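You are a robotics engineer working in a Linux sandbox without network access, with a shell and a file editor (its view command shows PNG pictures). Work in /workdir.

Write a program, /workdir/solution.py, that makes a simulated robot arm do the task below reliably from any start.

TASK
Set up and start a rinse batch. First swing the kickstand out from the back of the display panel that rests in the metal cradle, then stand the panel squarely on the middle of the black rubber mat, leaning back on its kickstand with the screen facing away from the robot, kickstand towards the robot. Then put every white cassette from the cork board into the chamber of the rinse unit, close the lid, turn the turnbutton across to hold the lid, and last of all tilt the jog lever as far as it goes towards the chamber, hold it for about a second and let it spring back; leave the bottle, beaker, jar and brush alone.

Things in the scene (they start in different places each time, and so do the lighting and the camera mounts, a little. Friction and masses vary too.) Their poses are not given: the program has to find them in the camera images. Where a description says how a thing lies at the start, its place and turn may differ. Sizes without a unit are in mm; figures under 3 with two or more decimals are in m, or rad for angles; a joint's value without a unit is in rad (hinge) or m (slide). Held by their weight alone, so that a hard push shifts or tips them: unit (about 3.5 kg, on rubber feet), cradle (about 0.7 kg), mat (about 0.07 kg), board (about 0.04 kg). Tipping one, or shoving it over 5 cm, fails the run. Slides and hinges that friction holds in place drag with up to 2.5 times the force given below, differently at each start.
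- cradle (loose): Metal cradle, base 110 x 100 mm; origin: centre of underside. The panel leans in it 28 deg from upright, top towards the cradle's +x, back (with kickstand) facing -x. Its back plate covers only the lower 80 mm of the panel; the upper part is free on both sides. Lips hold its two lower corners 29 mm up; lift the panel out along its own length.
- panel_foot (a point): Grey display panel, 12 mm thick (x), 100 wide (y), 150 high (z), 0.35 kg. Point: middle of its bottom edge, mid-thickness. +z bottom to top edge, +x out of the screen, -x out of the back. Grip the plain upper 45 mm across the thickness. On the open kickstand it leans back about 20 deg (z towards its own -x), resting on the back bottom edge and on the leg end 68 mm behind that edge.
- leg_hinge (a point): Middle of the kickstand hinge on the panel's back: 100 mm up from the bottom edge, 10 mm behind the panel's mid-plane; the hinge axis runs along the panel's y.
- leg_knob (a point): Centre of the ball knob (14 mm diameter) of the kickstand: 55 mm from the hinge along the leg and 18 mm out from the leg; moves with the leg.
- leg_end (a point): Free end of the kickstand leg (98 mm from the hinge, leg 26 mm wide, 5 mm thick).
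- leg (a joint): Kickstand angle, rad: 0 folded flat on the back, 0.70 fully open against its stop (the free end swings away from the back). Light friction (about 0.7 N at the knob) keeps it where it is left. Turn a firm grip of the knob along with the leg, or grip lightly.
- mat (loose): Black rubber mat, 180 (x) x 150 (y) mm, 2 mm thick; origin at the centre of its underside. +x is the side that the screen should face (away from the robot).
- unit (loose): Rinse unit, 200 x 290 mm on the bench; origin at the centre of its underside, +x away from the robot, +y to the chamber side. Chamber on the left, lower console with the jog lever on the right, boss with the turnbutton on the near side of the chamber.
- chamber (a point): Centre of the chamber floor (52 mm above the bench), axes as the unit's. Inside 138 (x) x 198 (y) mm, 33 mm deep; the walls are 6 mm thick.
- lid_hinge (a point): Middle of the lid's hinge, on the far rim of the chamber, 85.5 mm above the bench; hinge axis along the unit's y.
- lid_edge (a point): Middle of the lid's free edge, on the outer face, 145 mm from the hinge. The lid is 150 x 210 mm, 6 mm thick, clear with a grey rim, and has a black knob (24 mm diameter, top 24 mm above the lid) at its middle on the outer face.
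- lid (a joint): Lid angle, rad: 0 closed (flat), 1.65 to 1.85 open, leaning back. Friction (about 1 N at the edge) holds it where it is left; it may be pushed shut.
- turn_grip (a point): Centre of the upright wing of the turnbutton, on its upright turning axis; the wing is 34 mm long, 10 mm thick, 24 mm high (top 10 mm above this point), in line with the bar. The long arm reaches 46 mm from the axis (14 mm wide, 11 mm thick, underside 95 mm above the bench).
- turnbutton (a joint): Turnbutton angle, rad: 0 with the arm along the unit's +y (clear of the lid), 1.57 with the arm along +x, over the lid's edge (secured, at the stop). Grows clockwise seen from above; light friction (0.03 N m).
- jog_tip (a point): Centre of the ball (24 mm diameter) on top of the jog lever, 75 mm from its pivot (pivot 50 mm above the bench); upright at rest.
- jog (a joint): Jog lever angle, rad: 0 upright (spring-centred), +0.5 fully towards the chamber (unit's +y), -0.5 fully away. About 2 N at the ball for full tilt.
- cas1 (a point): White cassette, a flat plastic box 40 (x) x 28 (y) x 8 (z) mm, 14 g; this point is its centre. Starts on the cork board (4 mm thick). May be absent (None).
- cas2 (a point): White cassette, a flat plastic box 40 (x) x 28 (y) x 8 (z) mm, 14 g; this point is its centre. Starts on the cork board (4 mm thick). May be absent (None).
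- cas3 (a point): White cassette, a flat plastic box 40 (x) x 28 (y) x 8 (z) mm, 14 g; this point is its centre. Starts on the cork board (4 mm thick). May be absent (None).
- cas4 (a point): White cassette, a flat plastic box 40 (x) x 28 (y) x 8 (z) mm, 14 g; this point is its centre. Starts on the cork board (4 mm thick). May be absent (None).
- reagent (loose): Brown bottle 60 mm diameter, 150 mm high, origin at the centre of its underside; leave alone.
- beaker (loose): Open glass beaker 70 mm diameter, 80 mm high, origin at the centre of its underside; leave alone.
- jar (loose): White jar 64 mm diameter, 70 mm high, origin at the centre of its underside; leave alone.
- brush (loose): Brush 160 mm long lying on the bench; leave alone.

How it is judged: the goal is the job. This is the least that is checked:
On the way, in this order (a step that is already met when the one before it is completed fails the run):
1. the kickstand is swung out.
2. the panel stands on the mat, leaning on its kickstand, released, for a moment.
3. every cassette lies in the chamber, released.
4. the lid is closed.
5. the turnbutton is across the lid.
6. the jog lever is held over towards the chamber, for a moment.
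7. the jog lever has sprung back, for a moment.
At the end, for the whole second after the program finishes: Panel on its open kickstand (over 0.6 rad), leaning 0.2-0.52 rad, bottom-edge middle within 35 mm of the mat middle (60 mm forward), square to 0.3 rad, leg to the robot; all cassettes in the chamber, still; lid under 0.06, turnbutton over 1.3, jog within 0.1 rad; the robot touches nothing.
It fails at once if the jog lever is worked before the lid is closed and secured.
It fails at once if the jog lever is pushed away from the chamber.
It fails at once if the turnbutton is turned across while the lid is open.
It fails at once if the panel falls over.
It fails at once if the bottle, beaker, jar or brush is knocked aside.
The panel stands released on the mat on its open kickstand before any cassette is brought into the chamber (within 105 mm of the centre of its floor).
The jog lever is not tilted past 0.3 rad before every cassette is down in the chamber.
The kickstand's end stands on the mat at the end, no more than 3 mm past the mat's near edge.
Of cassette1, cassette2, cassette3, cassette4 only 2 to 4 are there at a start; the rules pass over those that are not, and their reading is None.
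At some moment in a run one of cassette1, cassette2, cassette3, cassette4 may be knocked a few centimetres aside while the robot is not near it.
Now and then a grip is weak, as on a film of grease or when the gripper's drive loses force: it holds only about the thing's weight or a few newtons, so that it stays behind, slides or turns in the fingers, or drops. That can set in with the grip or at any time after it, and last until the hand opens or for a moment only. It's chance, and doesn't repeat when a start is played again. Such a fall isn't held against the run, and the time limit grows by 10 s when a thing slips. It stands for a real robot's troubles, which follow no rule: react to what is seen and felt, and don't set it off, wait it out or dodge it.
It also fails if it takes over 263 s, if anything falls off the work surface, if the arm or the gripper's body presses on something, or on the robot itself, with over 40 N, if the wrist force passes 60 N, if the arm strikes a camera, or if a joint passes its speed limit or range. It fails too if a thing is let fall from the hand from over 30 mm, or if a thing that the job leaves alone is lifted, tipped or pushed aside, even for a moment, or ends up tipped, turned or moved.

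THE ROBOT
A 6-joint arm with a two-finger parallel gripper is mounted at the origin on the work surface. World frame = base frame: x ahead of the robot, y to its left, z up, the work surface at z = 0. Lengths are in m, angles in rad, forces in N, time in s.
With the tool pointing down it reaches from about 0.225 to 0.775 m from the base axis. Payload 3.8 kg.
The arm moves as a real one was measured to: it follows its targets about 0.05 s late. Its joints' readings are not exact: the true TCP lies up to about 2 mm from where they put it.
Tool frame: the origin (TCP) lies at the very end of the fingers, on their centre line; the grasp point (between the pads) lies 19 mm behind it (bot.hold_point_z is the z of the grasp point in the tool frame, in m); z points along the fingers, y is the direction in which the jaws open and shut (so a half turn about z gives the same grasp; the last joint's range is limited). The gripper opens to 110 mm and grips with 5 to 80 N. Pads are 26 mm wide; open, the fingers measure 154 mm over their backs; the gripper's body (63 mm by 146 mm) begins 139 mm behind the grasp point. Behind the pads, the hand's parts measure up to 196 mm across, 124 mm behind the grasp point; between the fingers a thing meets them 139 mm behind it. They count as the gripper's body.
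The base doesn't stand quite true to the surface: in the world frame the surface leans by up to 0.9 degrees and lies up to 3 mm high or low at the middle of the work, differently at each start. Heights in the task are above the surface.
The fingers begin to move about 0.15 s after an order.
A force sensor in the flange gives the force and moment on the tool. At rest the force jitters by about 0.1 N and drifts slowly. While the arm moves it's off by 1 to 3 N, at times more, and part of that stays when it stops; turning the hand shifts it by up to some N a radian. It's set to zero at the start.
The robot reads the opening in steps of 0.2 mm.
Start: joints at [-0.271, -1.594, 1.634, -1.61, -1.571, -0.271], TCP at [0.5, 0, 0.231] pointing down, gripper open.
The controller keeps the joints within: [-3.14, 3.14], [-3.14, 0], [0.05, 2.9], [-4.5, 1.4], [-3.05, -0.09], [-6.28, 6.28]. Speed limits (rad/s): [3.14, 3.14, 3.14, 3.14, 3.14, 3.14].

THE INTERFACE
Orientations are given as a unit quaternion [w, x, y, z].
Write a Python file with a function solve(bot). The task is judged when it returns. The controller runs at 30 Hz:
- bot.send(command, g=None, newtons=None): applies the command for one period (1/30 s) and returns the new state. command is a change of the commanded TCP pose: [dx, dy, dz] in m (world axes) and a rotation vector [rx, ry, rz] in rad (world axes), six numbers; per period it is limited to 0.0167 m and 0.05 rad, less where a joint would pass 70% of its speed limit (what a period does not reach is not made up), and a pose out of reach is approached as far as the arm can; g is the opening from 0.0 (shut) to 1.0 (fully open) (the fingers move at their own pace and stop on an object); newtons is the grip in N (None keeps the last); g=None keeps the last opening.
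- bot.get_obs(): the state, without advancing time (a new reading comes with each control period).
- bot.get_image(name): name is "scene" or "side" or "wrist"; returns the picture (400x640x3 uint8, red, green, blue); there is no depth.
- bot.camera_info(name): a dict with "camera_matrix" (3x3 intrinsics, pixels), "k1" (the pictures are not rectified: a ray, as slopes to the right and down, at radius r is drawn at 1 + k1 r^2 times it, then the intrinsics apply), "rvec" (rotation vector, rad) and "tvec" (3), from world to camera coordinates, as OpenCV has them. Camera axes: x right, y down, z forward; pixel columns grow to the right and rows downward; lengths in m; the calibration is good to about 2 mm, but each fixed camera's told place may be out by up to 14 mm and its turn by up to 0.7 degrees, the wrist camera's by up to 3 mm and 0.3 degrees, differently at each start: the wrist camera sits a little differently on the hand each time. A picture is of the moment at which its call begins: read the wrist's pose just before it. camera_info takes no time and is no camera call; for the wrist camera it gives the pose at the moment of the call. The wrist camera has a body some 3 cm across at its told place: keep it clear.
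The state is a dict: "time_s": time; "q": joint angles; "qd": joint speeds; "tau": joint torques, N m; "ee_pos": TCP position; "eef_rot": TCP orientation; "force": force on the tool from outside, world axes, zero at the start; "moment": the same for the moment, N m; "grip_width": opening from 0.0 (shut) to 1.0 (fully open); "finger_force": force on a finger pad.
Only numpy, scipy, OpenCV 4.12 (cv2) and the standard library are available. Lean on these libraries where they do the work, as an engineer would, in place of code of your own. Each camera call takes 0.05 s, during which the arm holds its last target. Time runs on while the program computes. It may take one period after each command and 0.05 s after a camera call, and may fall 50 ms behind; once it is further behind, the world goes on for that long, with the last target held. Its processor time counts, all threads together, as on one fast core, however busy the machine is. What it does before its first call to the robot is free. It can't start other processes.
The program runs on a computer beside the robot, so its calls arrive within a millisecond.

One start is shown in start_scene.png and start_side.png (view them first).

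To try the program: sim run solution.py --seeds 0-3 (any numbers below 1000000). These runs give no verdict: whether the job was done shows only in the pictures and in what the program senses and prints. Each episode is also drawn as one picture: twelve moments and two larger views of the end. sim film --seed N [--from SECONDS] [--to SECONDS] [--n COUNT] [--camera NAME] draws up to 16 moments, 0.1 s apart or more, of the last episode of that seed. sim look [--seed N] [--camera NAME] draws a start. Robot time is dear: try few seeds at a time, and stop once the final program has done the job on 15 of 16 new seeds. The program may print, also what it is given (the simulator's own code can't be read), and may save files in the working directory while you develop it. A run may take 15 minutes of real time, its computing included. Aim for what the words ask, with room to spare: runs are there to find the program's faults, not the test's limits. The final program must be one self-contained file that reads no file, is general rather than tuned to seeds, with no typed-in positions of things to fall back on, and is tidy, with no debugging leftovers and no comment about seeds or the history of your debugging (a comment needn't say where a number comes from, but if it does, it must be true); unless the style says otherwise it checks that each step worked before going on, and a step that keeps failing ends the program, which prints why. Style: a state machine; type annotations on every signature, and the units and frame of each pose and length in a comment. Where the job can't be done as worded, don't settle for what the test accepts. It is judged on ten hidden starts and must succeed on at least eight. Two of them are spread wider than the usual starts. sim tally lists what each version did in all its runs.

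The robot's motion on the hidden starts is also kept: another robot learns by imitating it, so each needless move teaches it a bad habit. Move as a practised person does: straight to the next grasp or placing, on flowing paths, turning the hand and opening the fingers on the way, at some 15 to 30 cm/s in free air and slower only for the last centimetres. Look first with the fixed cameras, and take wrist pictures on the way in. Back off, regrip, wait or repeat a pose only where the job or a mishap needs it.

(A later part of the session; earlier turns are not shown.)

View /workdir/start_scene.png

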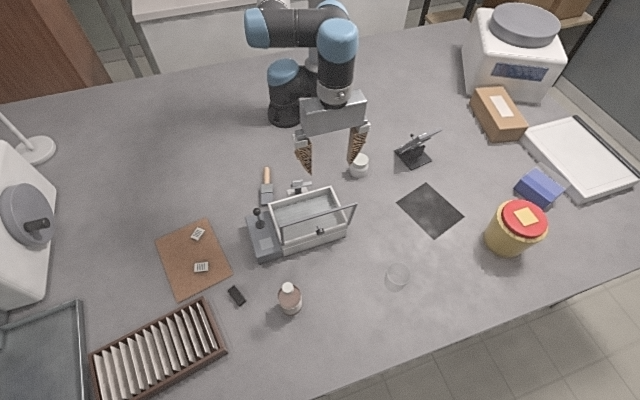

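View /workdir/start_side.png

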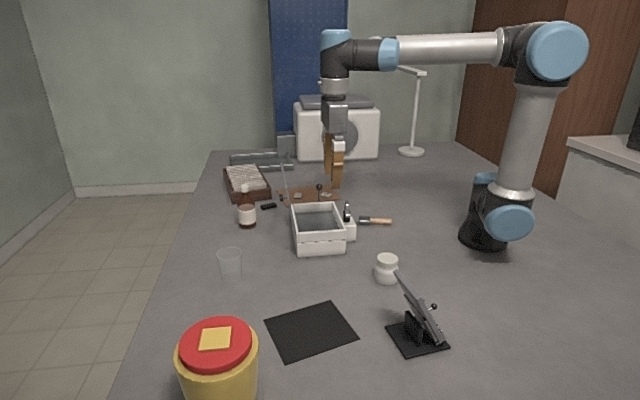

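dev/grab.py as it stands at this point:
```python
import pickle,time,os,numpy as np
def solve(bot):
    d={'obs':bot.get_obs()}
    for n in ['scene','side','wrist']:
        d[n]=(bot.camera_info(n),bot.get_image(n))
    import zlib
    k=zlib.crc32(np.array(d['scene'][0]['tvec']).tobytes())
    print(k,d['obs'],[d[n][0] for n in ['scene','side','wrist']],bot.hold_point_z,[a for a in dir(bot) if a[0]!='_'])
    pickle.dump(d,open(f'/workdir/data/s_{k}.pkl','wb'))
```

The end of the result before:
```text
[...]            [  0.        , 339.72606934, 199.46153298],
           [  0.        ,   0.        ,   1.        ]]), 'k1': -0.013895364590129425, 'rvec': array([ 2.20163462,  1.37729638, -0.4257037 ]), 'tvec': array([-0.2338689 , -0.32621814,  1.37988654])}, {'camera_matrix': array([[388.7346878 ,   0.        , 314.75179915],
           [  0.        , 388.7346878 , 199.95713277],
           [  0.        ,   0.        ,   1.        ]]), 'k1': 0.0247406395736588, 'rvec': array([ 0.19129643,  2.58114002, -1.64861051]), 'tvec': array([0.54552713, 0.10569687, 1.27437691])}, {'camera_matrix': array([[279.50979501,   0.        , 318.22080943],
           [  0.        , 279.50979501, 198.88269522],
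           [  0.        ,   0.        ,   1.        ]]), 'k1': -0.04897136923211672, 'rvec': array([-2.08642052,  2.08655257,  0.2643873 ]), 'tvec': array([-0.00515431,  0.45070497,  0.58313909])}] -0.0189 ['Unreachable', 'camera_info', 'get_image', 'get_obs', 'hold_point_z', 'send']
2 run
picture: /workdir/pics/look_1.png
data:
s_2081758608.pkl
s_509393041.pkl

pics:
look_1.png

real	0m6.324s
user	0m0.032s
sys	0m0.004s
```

```bash
cd /workdir; rm data/*; cat > dev/grab.py <<'E'
import pickle,os,numpy as np
def solve(bot):
    d={'obs':bot.get_obs()}
    for n in ['scene','side','wrist']:
        d[n]=(bot.camera_info(n),bot.get_image(n))
    k=int(abs(d['scene'][0]['tvec'][0])*1e8)
    print('KEY',k)
    pickle.dump(d,open(f'/workdir/data/s_{k}.pkl','wb'))
E
sim run dev/grab.py --seeds 0-23 > /tmp/o.txt; tail -8 /tmp/o.txt; python3 - <<'E'
import re,os,pickle,cv2,numpy as np
t=open('/tmp/o.txt').read()
for s,k in re.findall(r'seed (\d+):.*?KEY (\d+)',t,re.S): os.rename(f'data/s_{k}.pkl',f'data/start{s}.pkl')
D=[pickle.load(open(f'data/start{s}.pkl','rb')) for s in range(24)]
for n in ['scene','side','wrist']:
  for h in range(2):
    cv2.imwrite(f'/tmp/m_{n}{h}.png',np.vstack([np.hstack([D[h*12+r*3+c][n][1][...,::-1] for c in range(3)]) for r in range(4)]))
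E
sim tally
```

View /tmp/m_scene0.png

View /tmp/m_side0.png

View /tmp/m_wrist0.png

```text
  peaks (forces smoothed over 0.04 s; joint_speed as a share of its limit): {'wrist_N': 0.02, 'joint_speed': 0.0}
  printed:
    KEY 17830401
seed 23: ran (1.45 s)
  peaks (forces smoothed over 0.04 s; joint_speed as a share of its limit): {'wrist_N': 0.03, 'joint_speed': 0.0}
  printed:
    KEY 15953430
24 run
version 1, dev/grab.py: 2 runs, on seeds 0-1; peak wrist force 0 N, highest fall 0 mm, largest shift of a thing to be left alone 0 mm
version 2, dev/grab.py: 24 runs, on seeds 0-23; peak wrist force 0 N, highest fall 0 mm, largest shift of a thing to be left alone 0 mm
The program as it stands hasn't run.
```

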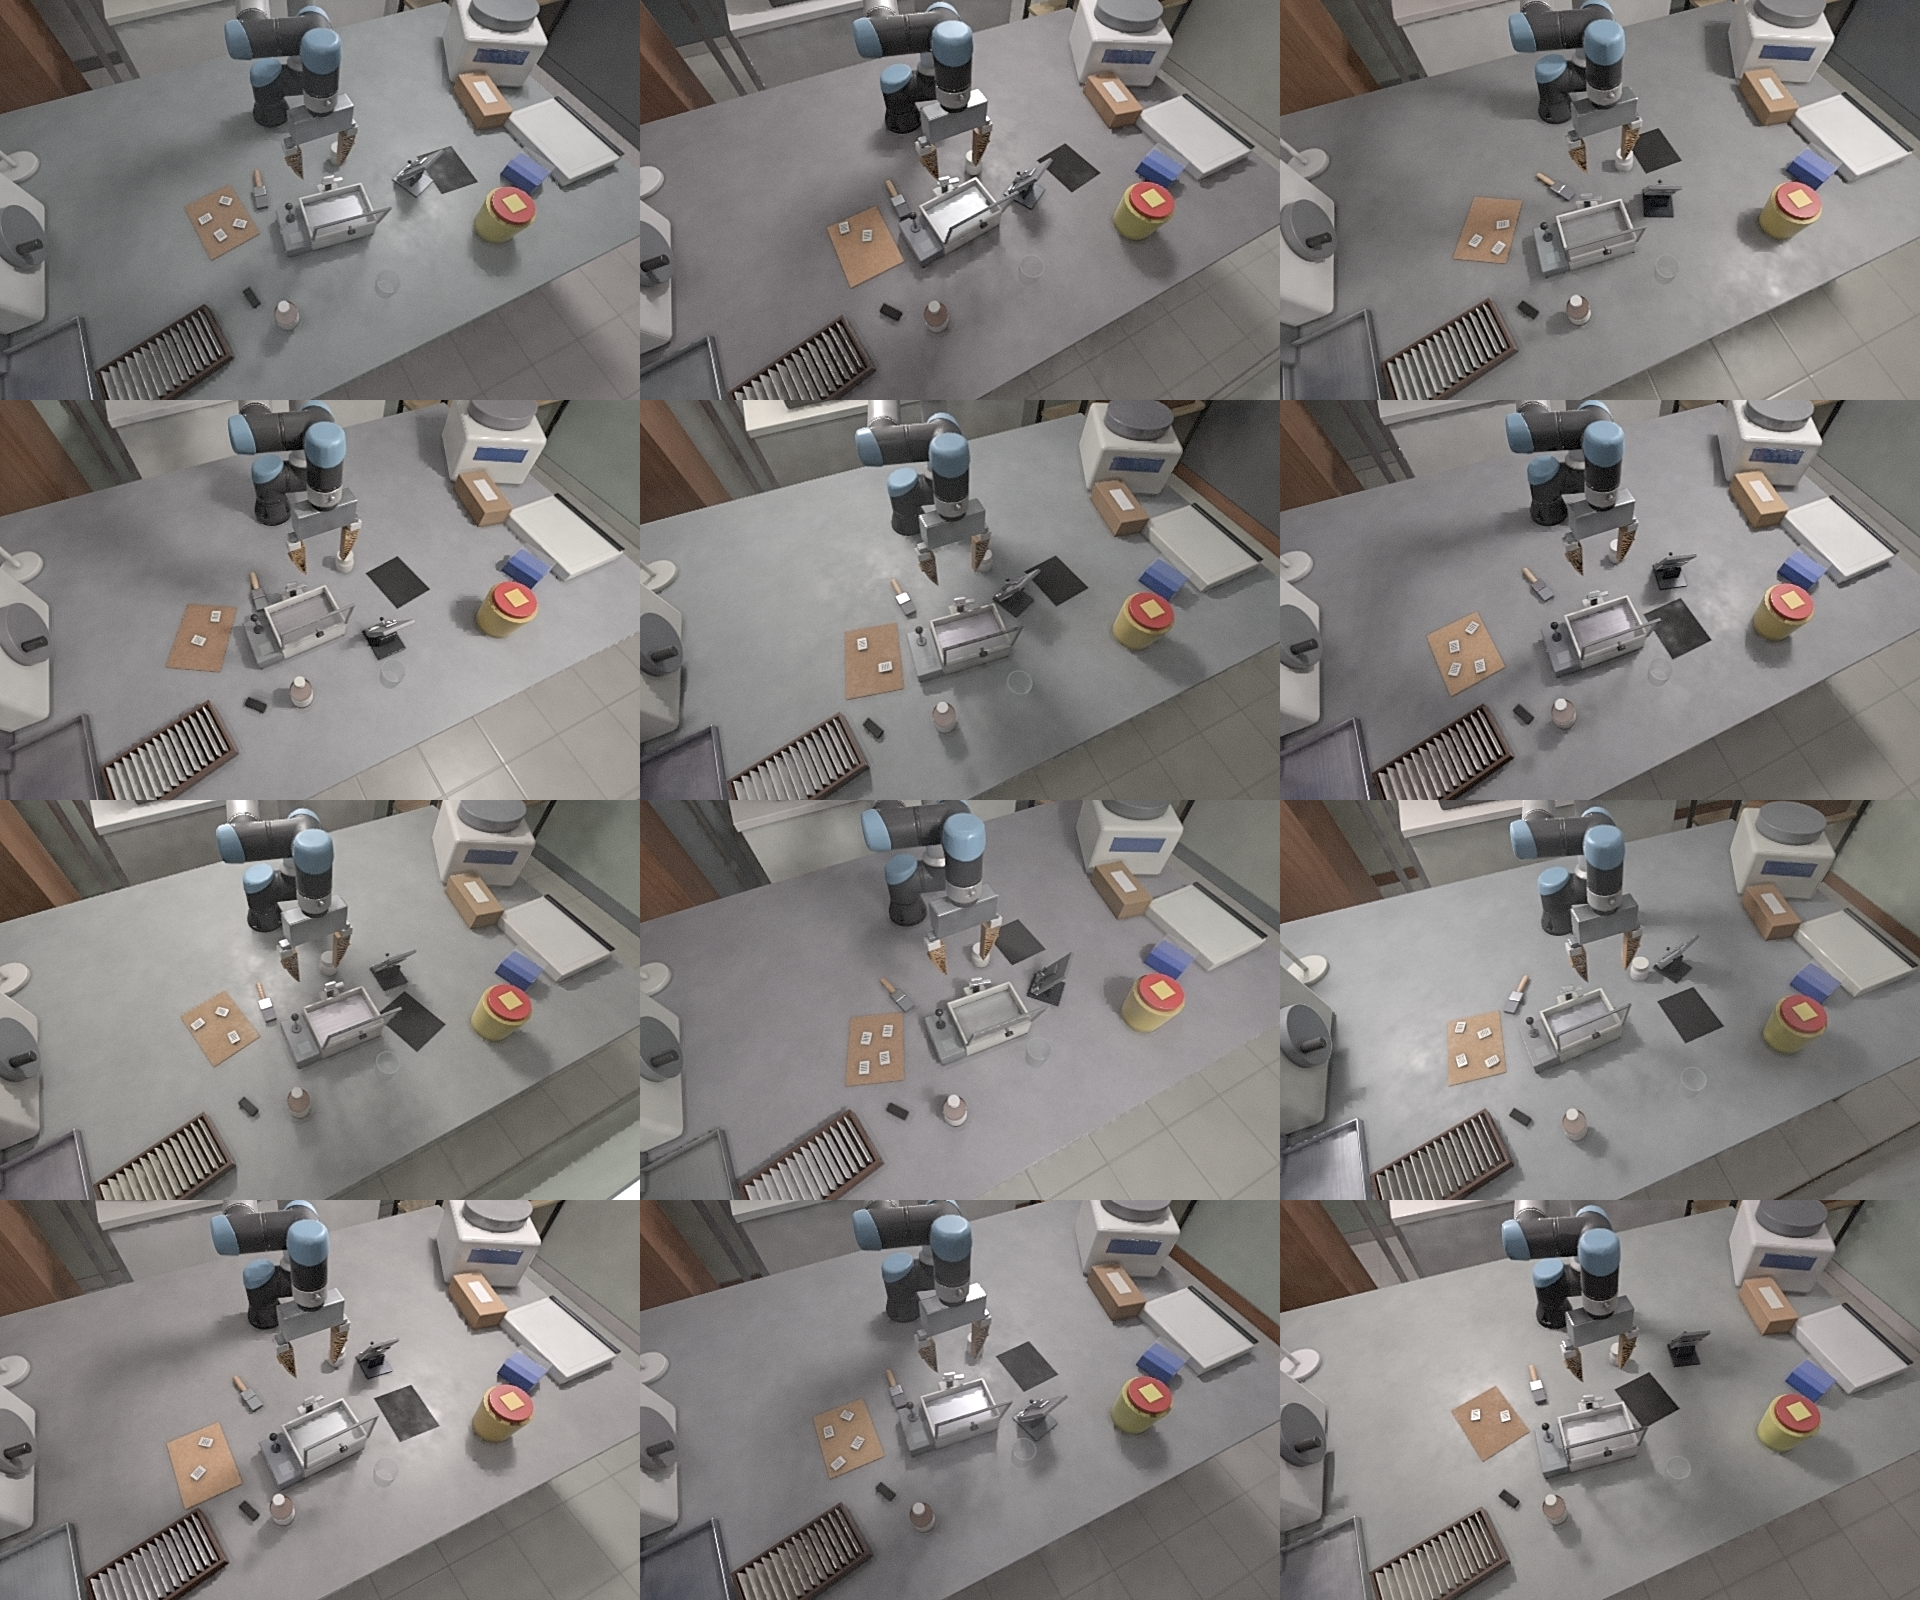

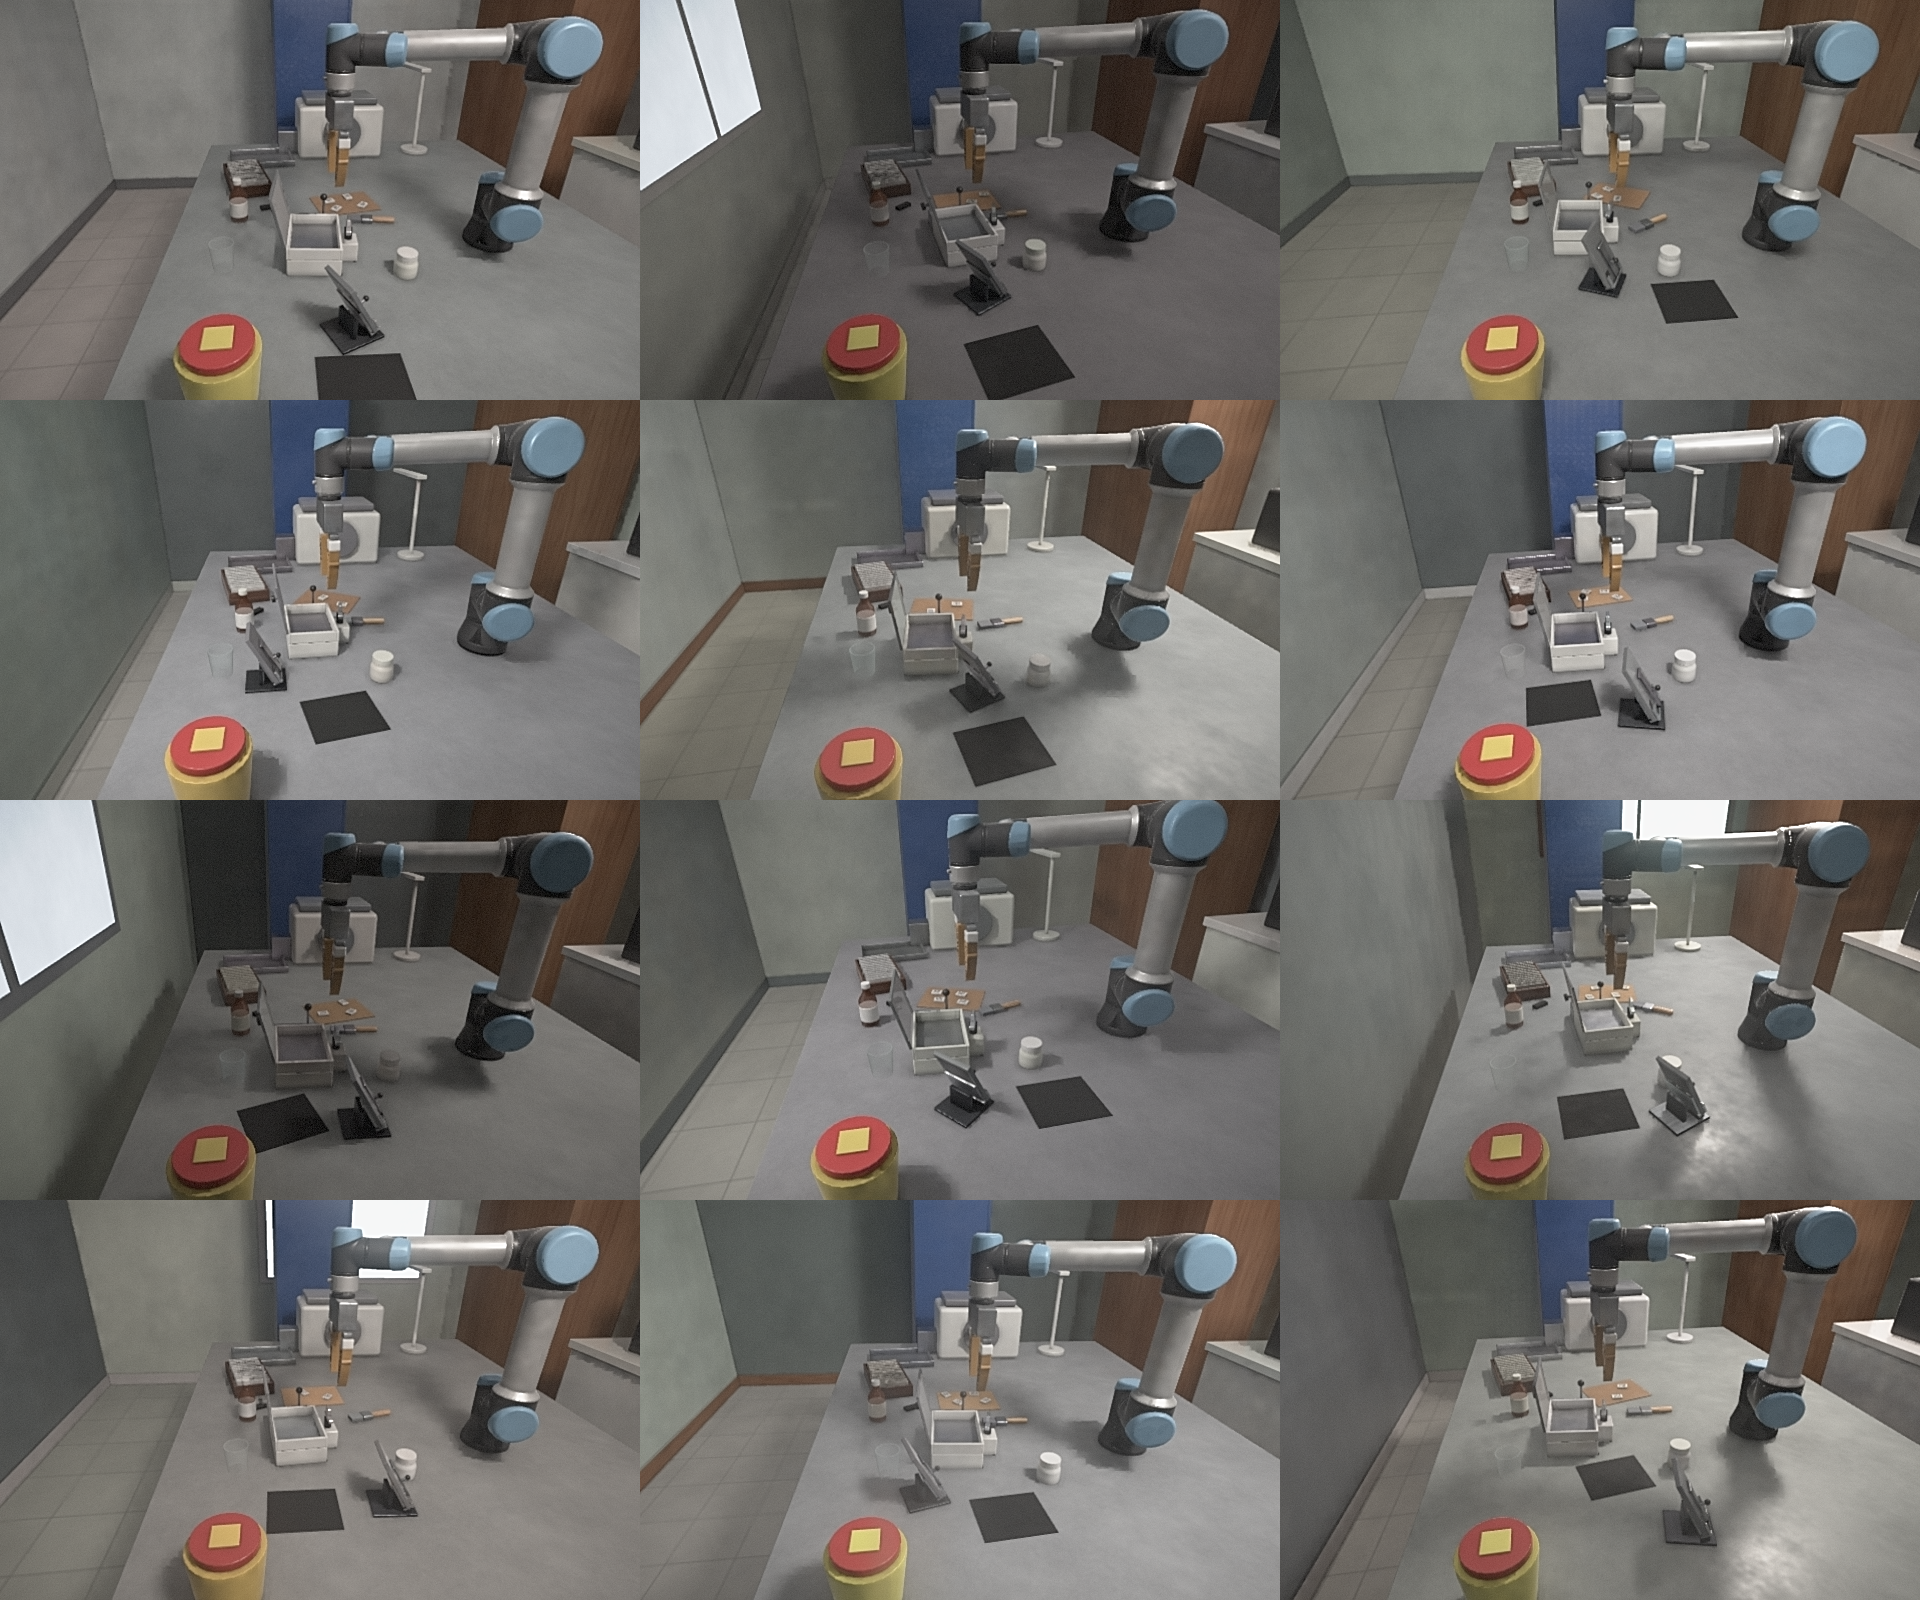

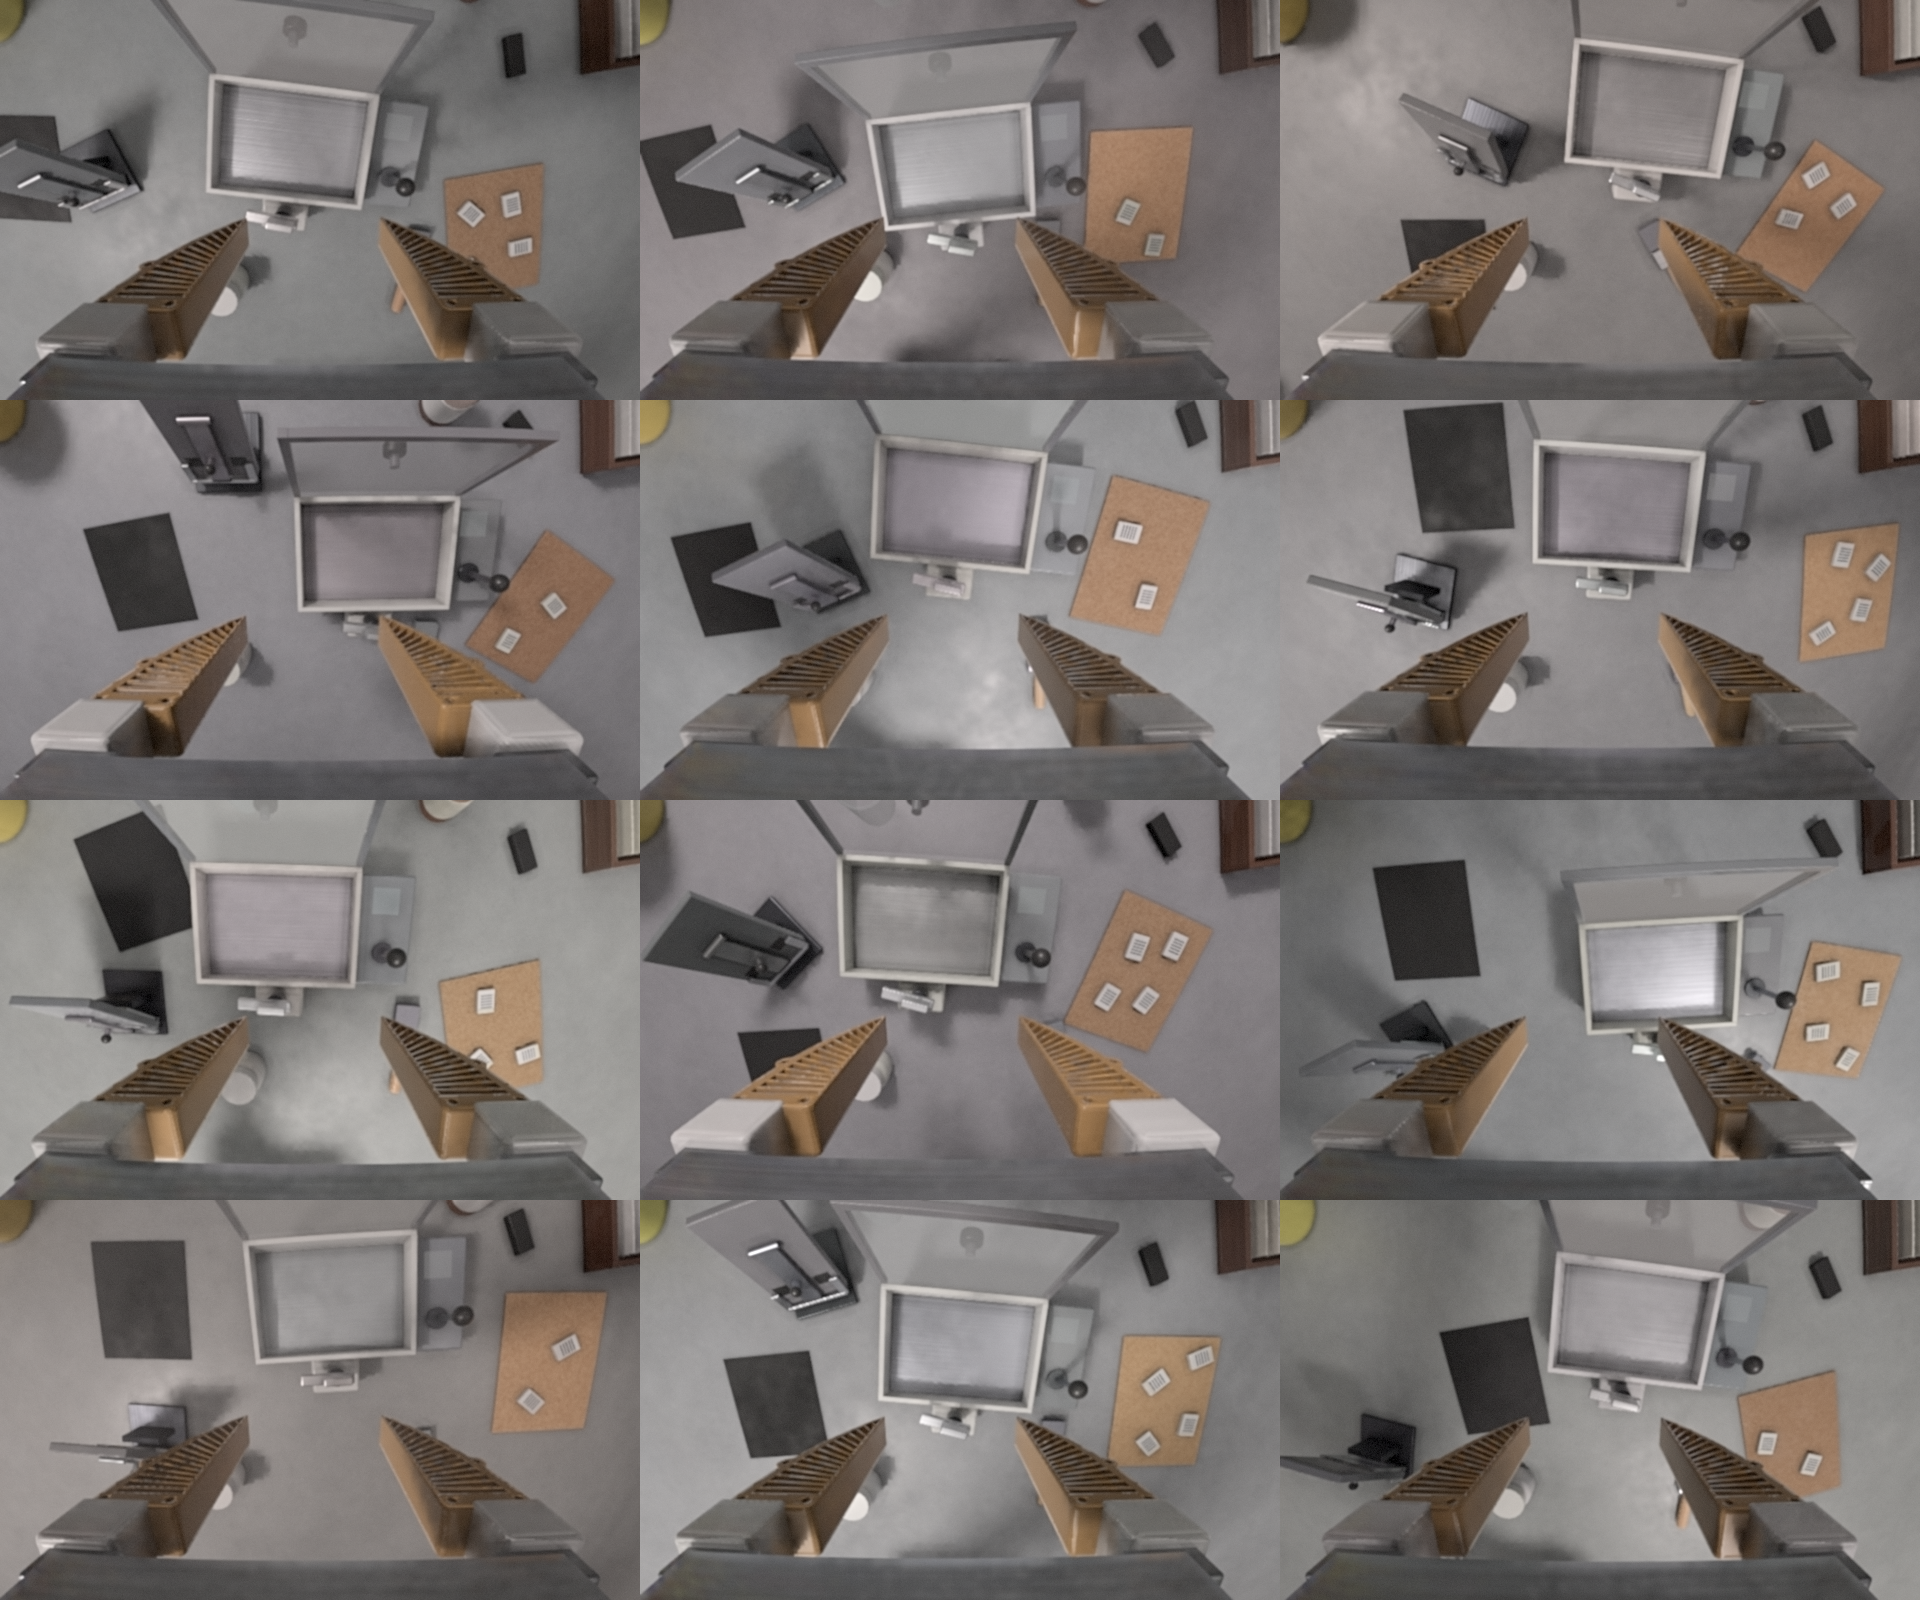

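```bash
cd /workdir; cat > dev/k.py <<'E'
import pickle,cv2,numpy as np
from scipy.spatial.transform import Rotation as Rot
np.set_printoptions(precision=4,suppress=True,linewidth=160)
for s in range(4):
    d=pickle.load(open(f'data/start{s}.pkl','rb'))
    for n in ['scene','side','wrist']:
        i=d[n][0];R=cv2.Rodrigues(i['rvec'])[0];c=-R.T@i['tvec'];print(n,c,R[2])
    o=d['obs'];Rt=Rot.from_quat(o['eef_rot'],scalar_first=True).as_matrix()
    print(Rt.T@(c-o['ee_pos']),Rt.T@R.T)
def fk(q):
    d=[.1625,0,0,.1333,.0997,.0996];a=[0,-.425,-.3922,0,0,0];al=[np.pi/2,0,0,np.pi/2,-np.pi/2,0]
    T=np.diag([-1.,-1,1,1])
    for i in range(6):
        c,s=np.cos(q[i]),np.sin(q[i]);ca,sa=np.cos(al[i]),np.sin(al[i])
        T=T@np.array([[c,-s*ca,s*sa,a[i]*c],[s,c*ca,-c*sa,a[i]*s],[0,sa,ca,d[i]],[0,0,0,1]]);print(T[:3,3])
    return T
print(fk(o['q']),Rt,o['ee_pos'])
D=[pickle.load(open(f'data/start{s}.pkl','rb')) for s in range(24)]
cv2.imwrite('/tmp/a.png',np.vstack([np.hstack([cv2.resize(D[s]['wrist'][1][y:y+200,x:x+200,::-1],None,fx=3,fy=3,interpolation=cv2.INTER_CUBIC) for s,x,y in r]) for r in [[(10,40,0),(3,100,0),(7,0,60)],[(1,20,80),(4,50,80),(5,10,100)]]]))
E
python3 dev/k.py
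```

View /tmp/a.png

View /tmp/m_scene1.png

```text
scene [ 1.0282 -0.2397  1.0035] [-0.4901  0.2268 -0.8416]
side [0.6891 1.0024 0.6328] [-0.1185 -0.8967 -0.4264]
wrist [ 0.5822 -0.0048  0.4519] [-0.2501 -0.0007 -0.9682]
[-0.0822 -0.0048 -0.2208] [[ 0.      0.9682  0.2501]
 [-1.      0.0002 -0.0007]
 [-0.0007 -0.2501  0.9682]]
scene [ 1.0465 -0.2519  0.9522] [-0.5089  0.2499 -0.8237]
side [0.6962 1.022  0.6353] [-0.1282 -0.898  -0.4209]
wrist [ 0.5822 -0.0048  0.4519] [-0.2501 -0.0007 -0.9682]
[-0.0822 -0.0048 -0.2208] [[-0.      0.9682  0.2501]
 [-1.      0.0001 -0.0007]
 [-0.0007 -0.2501  0.9682]]
scene [ 1.0415 -0.2275  0.9783] [-0.4956  0.2095 -0.8429]
side [0.6858 1.0225 0.6723] [-0.0983 -0.8878 -0.4497]
wrist [ 0.5822 -0.0048  0.4519] [-0.2501 -0.0007 -0.9682]
[-0.0822 -0.0048 -0.2208] [[-0.      0.9682  0.2501]
 [-1.      0.0002 -0.0007]
 [-0.0007 -0.2501  0.9682]]
scene [ 1.0318 -0.2366  0.9866] [-0.4804  0.2112 -0.8512]
side [0.6589 1.0364 0.6301] [-0.1083 -0.9125 -0.3945]
wrist [ 0.5822 -0.0048  0.4519] [-0.2501 -0.0007 -0.9682]
[-0.0822 -0.0048 -0.2208] [[-0.      0.9682  0.2501]
 [-1.      0.0002 -0.0008]
 [-0.0008 -0.2501  0.9682]]
[0.     0.     0.1625]
[-0.0096  0.0027  0.5874]
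[ 0.3679 -0.1023  0.5719]
[0.4037 0.0261 0.5719]
[ 0.4997 -0.0006  0.5719]
[ 0.4997 -0.0006  0.4723]
[[ 0.     -1.     -0.      0.4997]
 [-1.     -0.      0.0001 -0.0006]
 [-0.0001  0.     -1.      0.4723]
 [ 0.      0.      0.      1.    ]] [[-1.     -0.     -0.    ]
 [-0.      1.      0.0001]
 [ 0.      0.0001 -1.    ]] [0.5    0.     0.2311]
```

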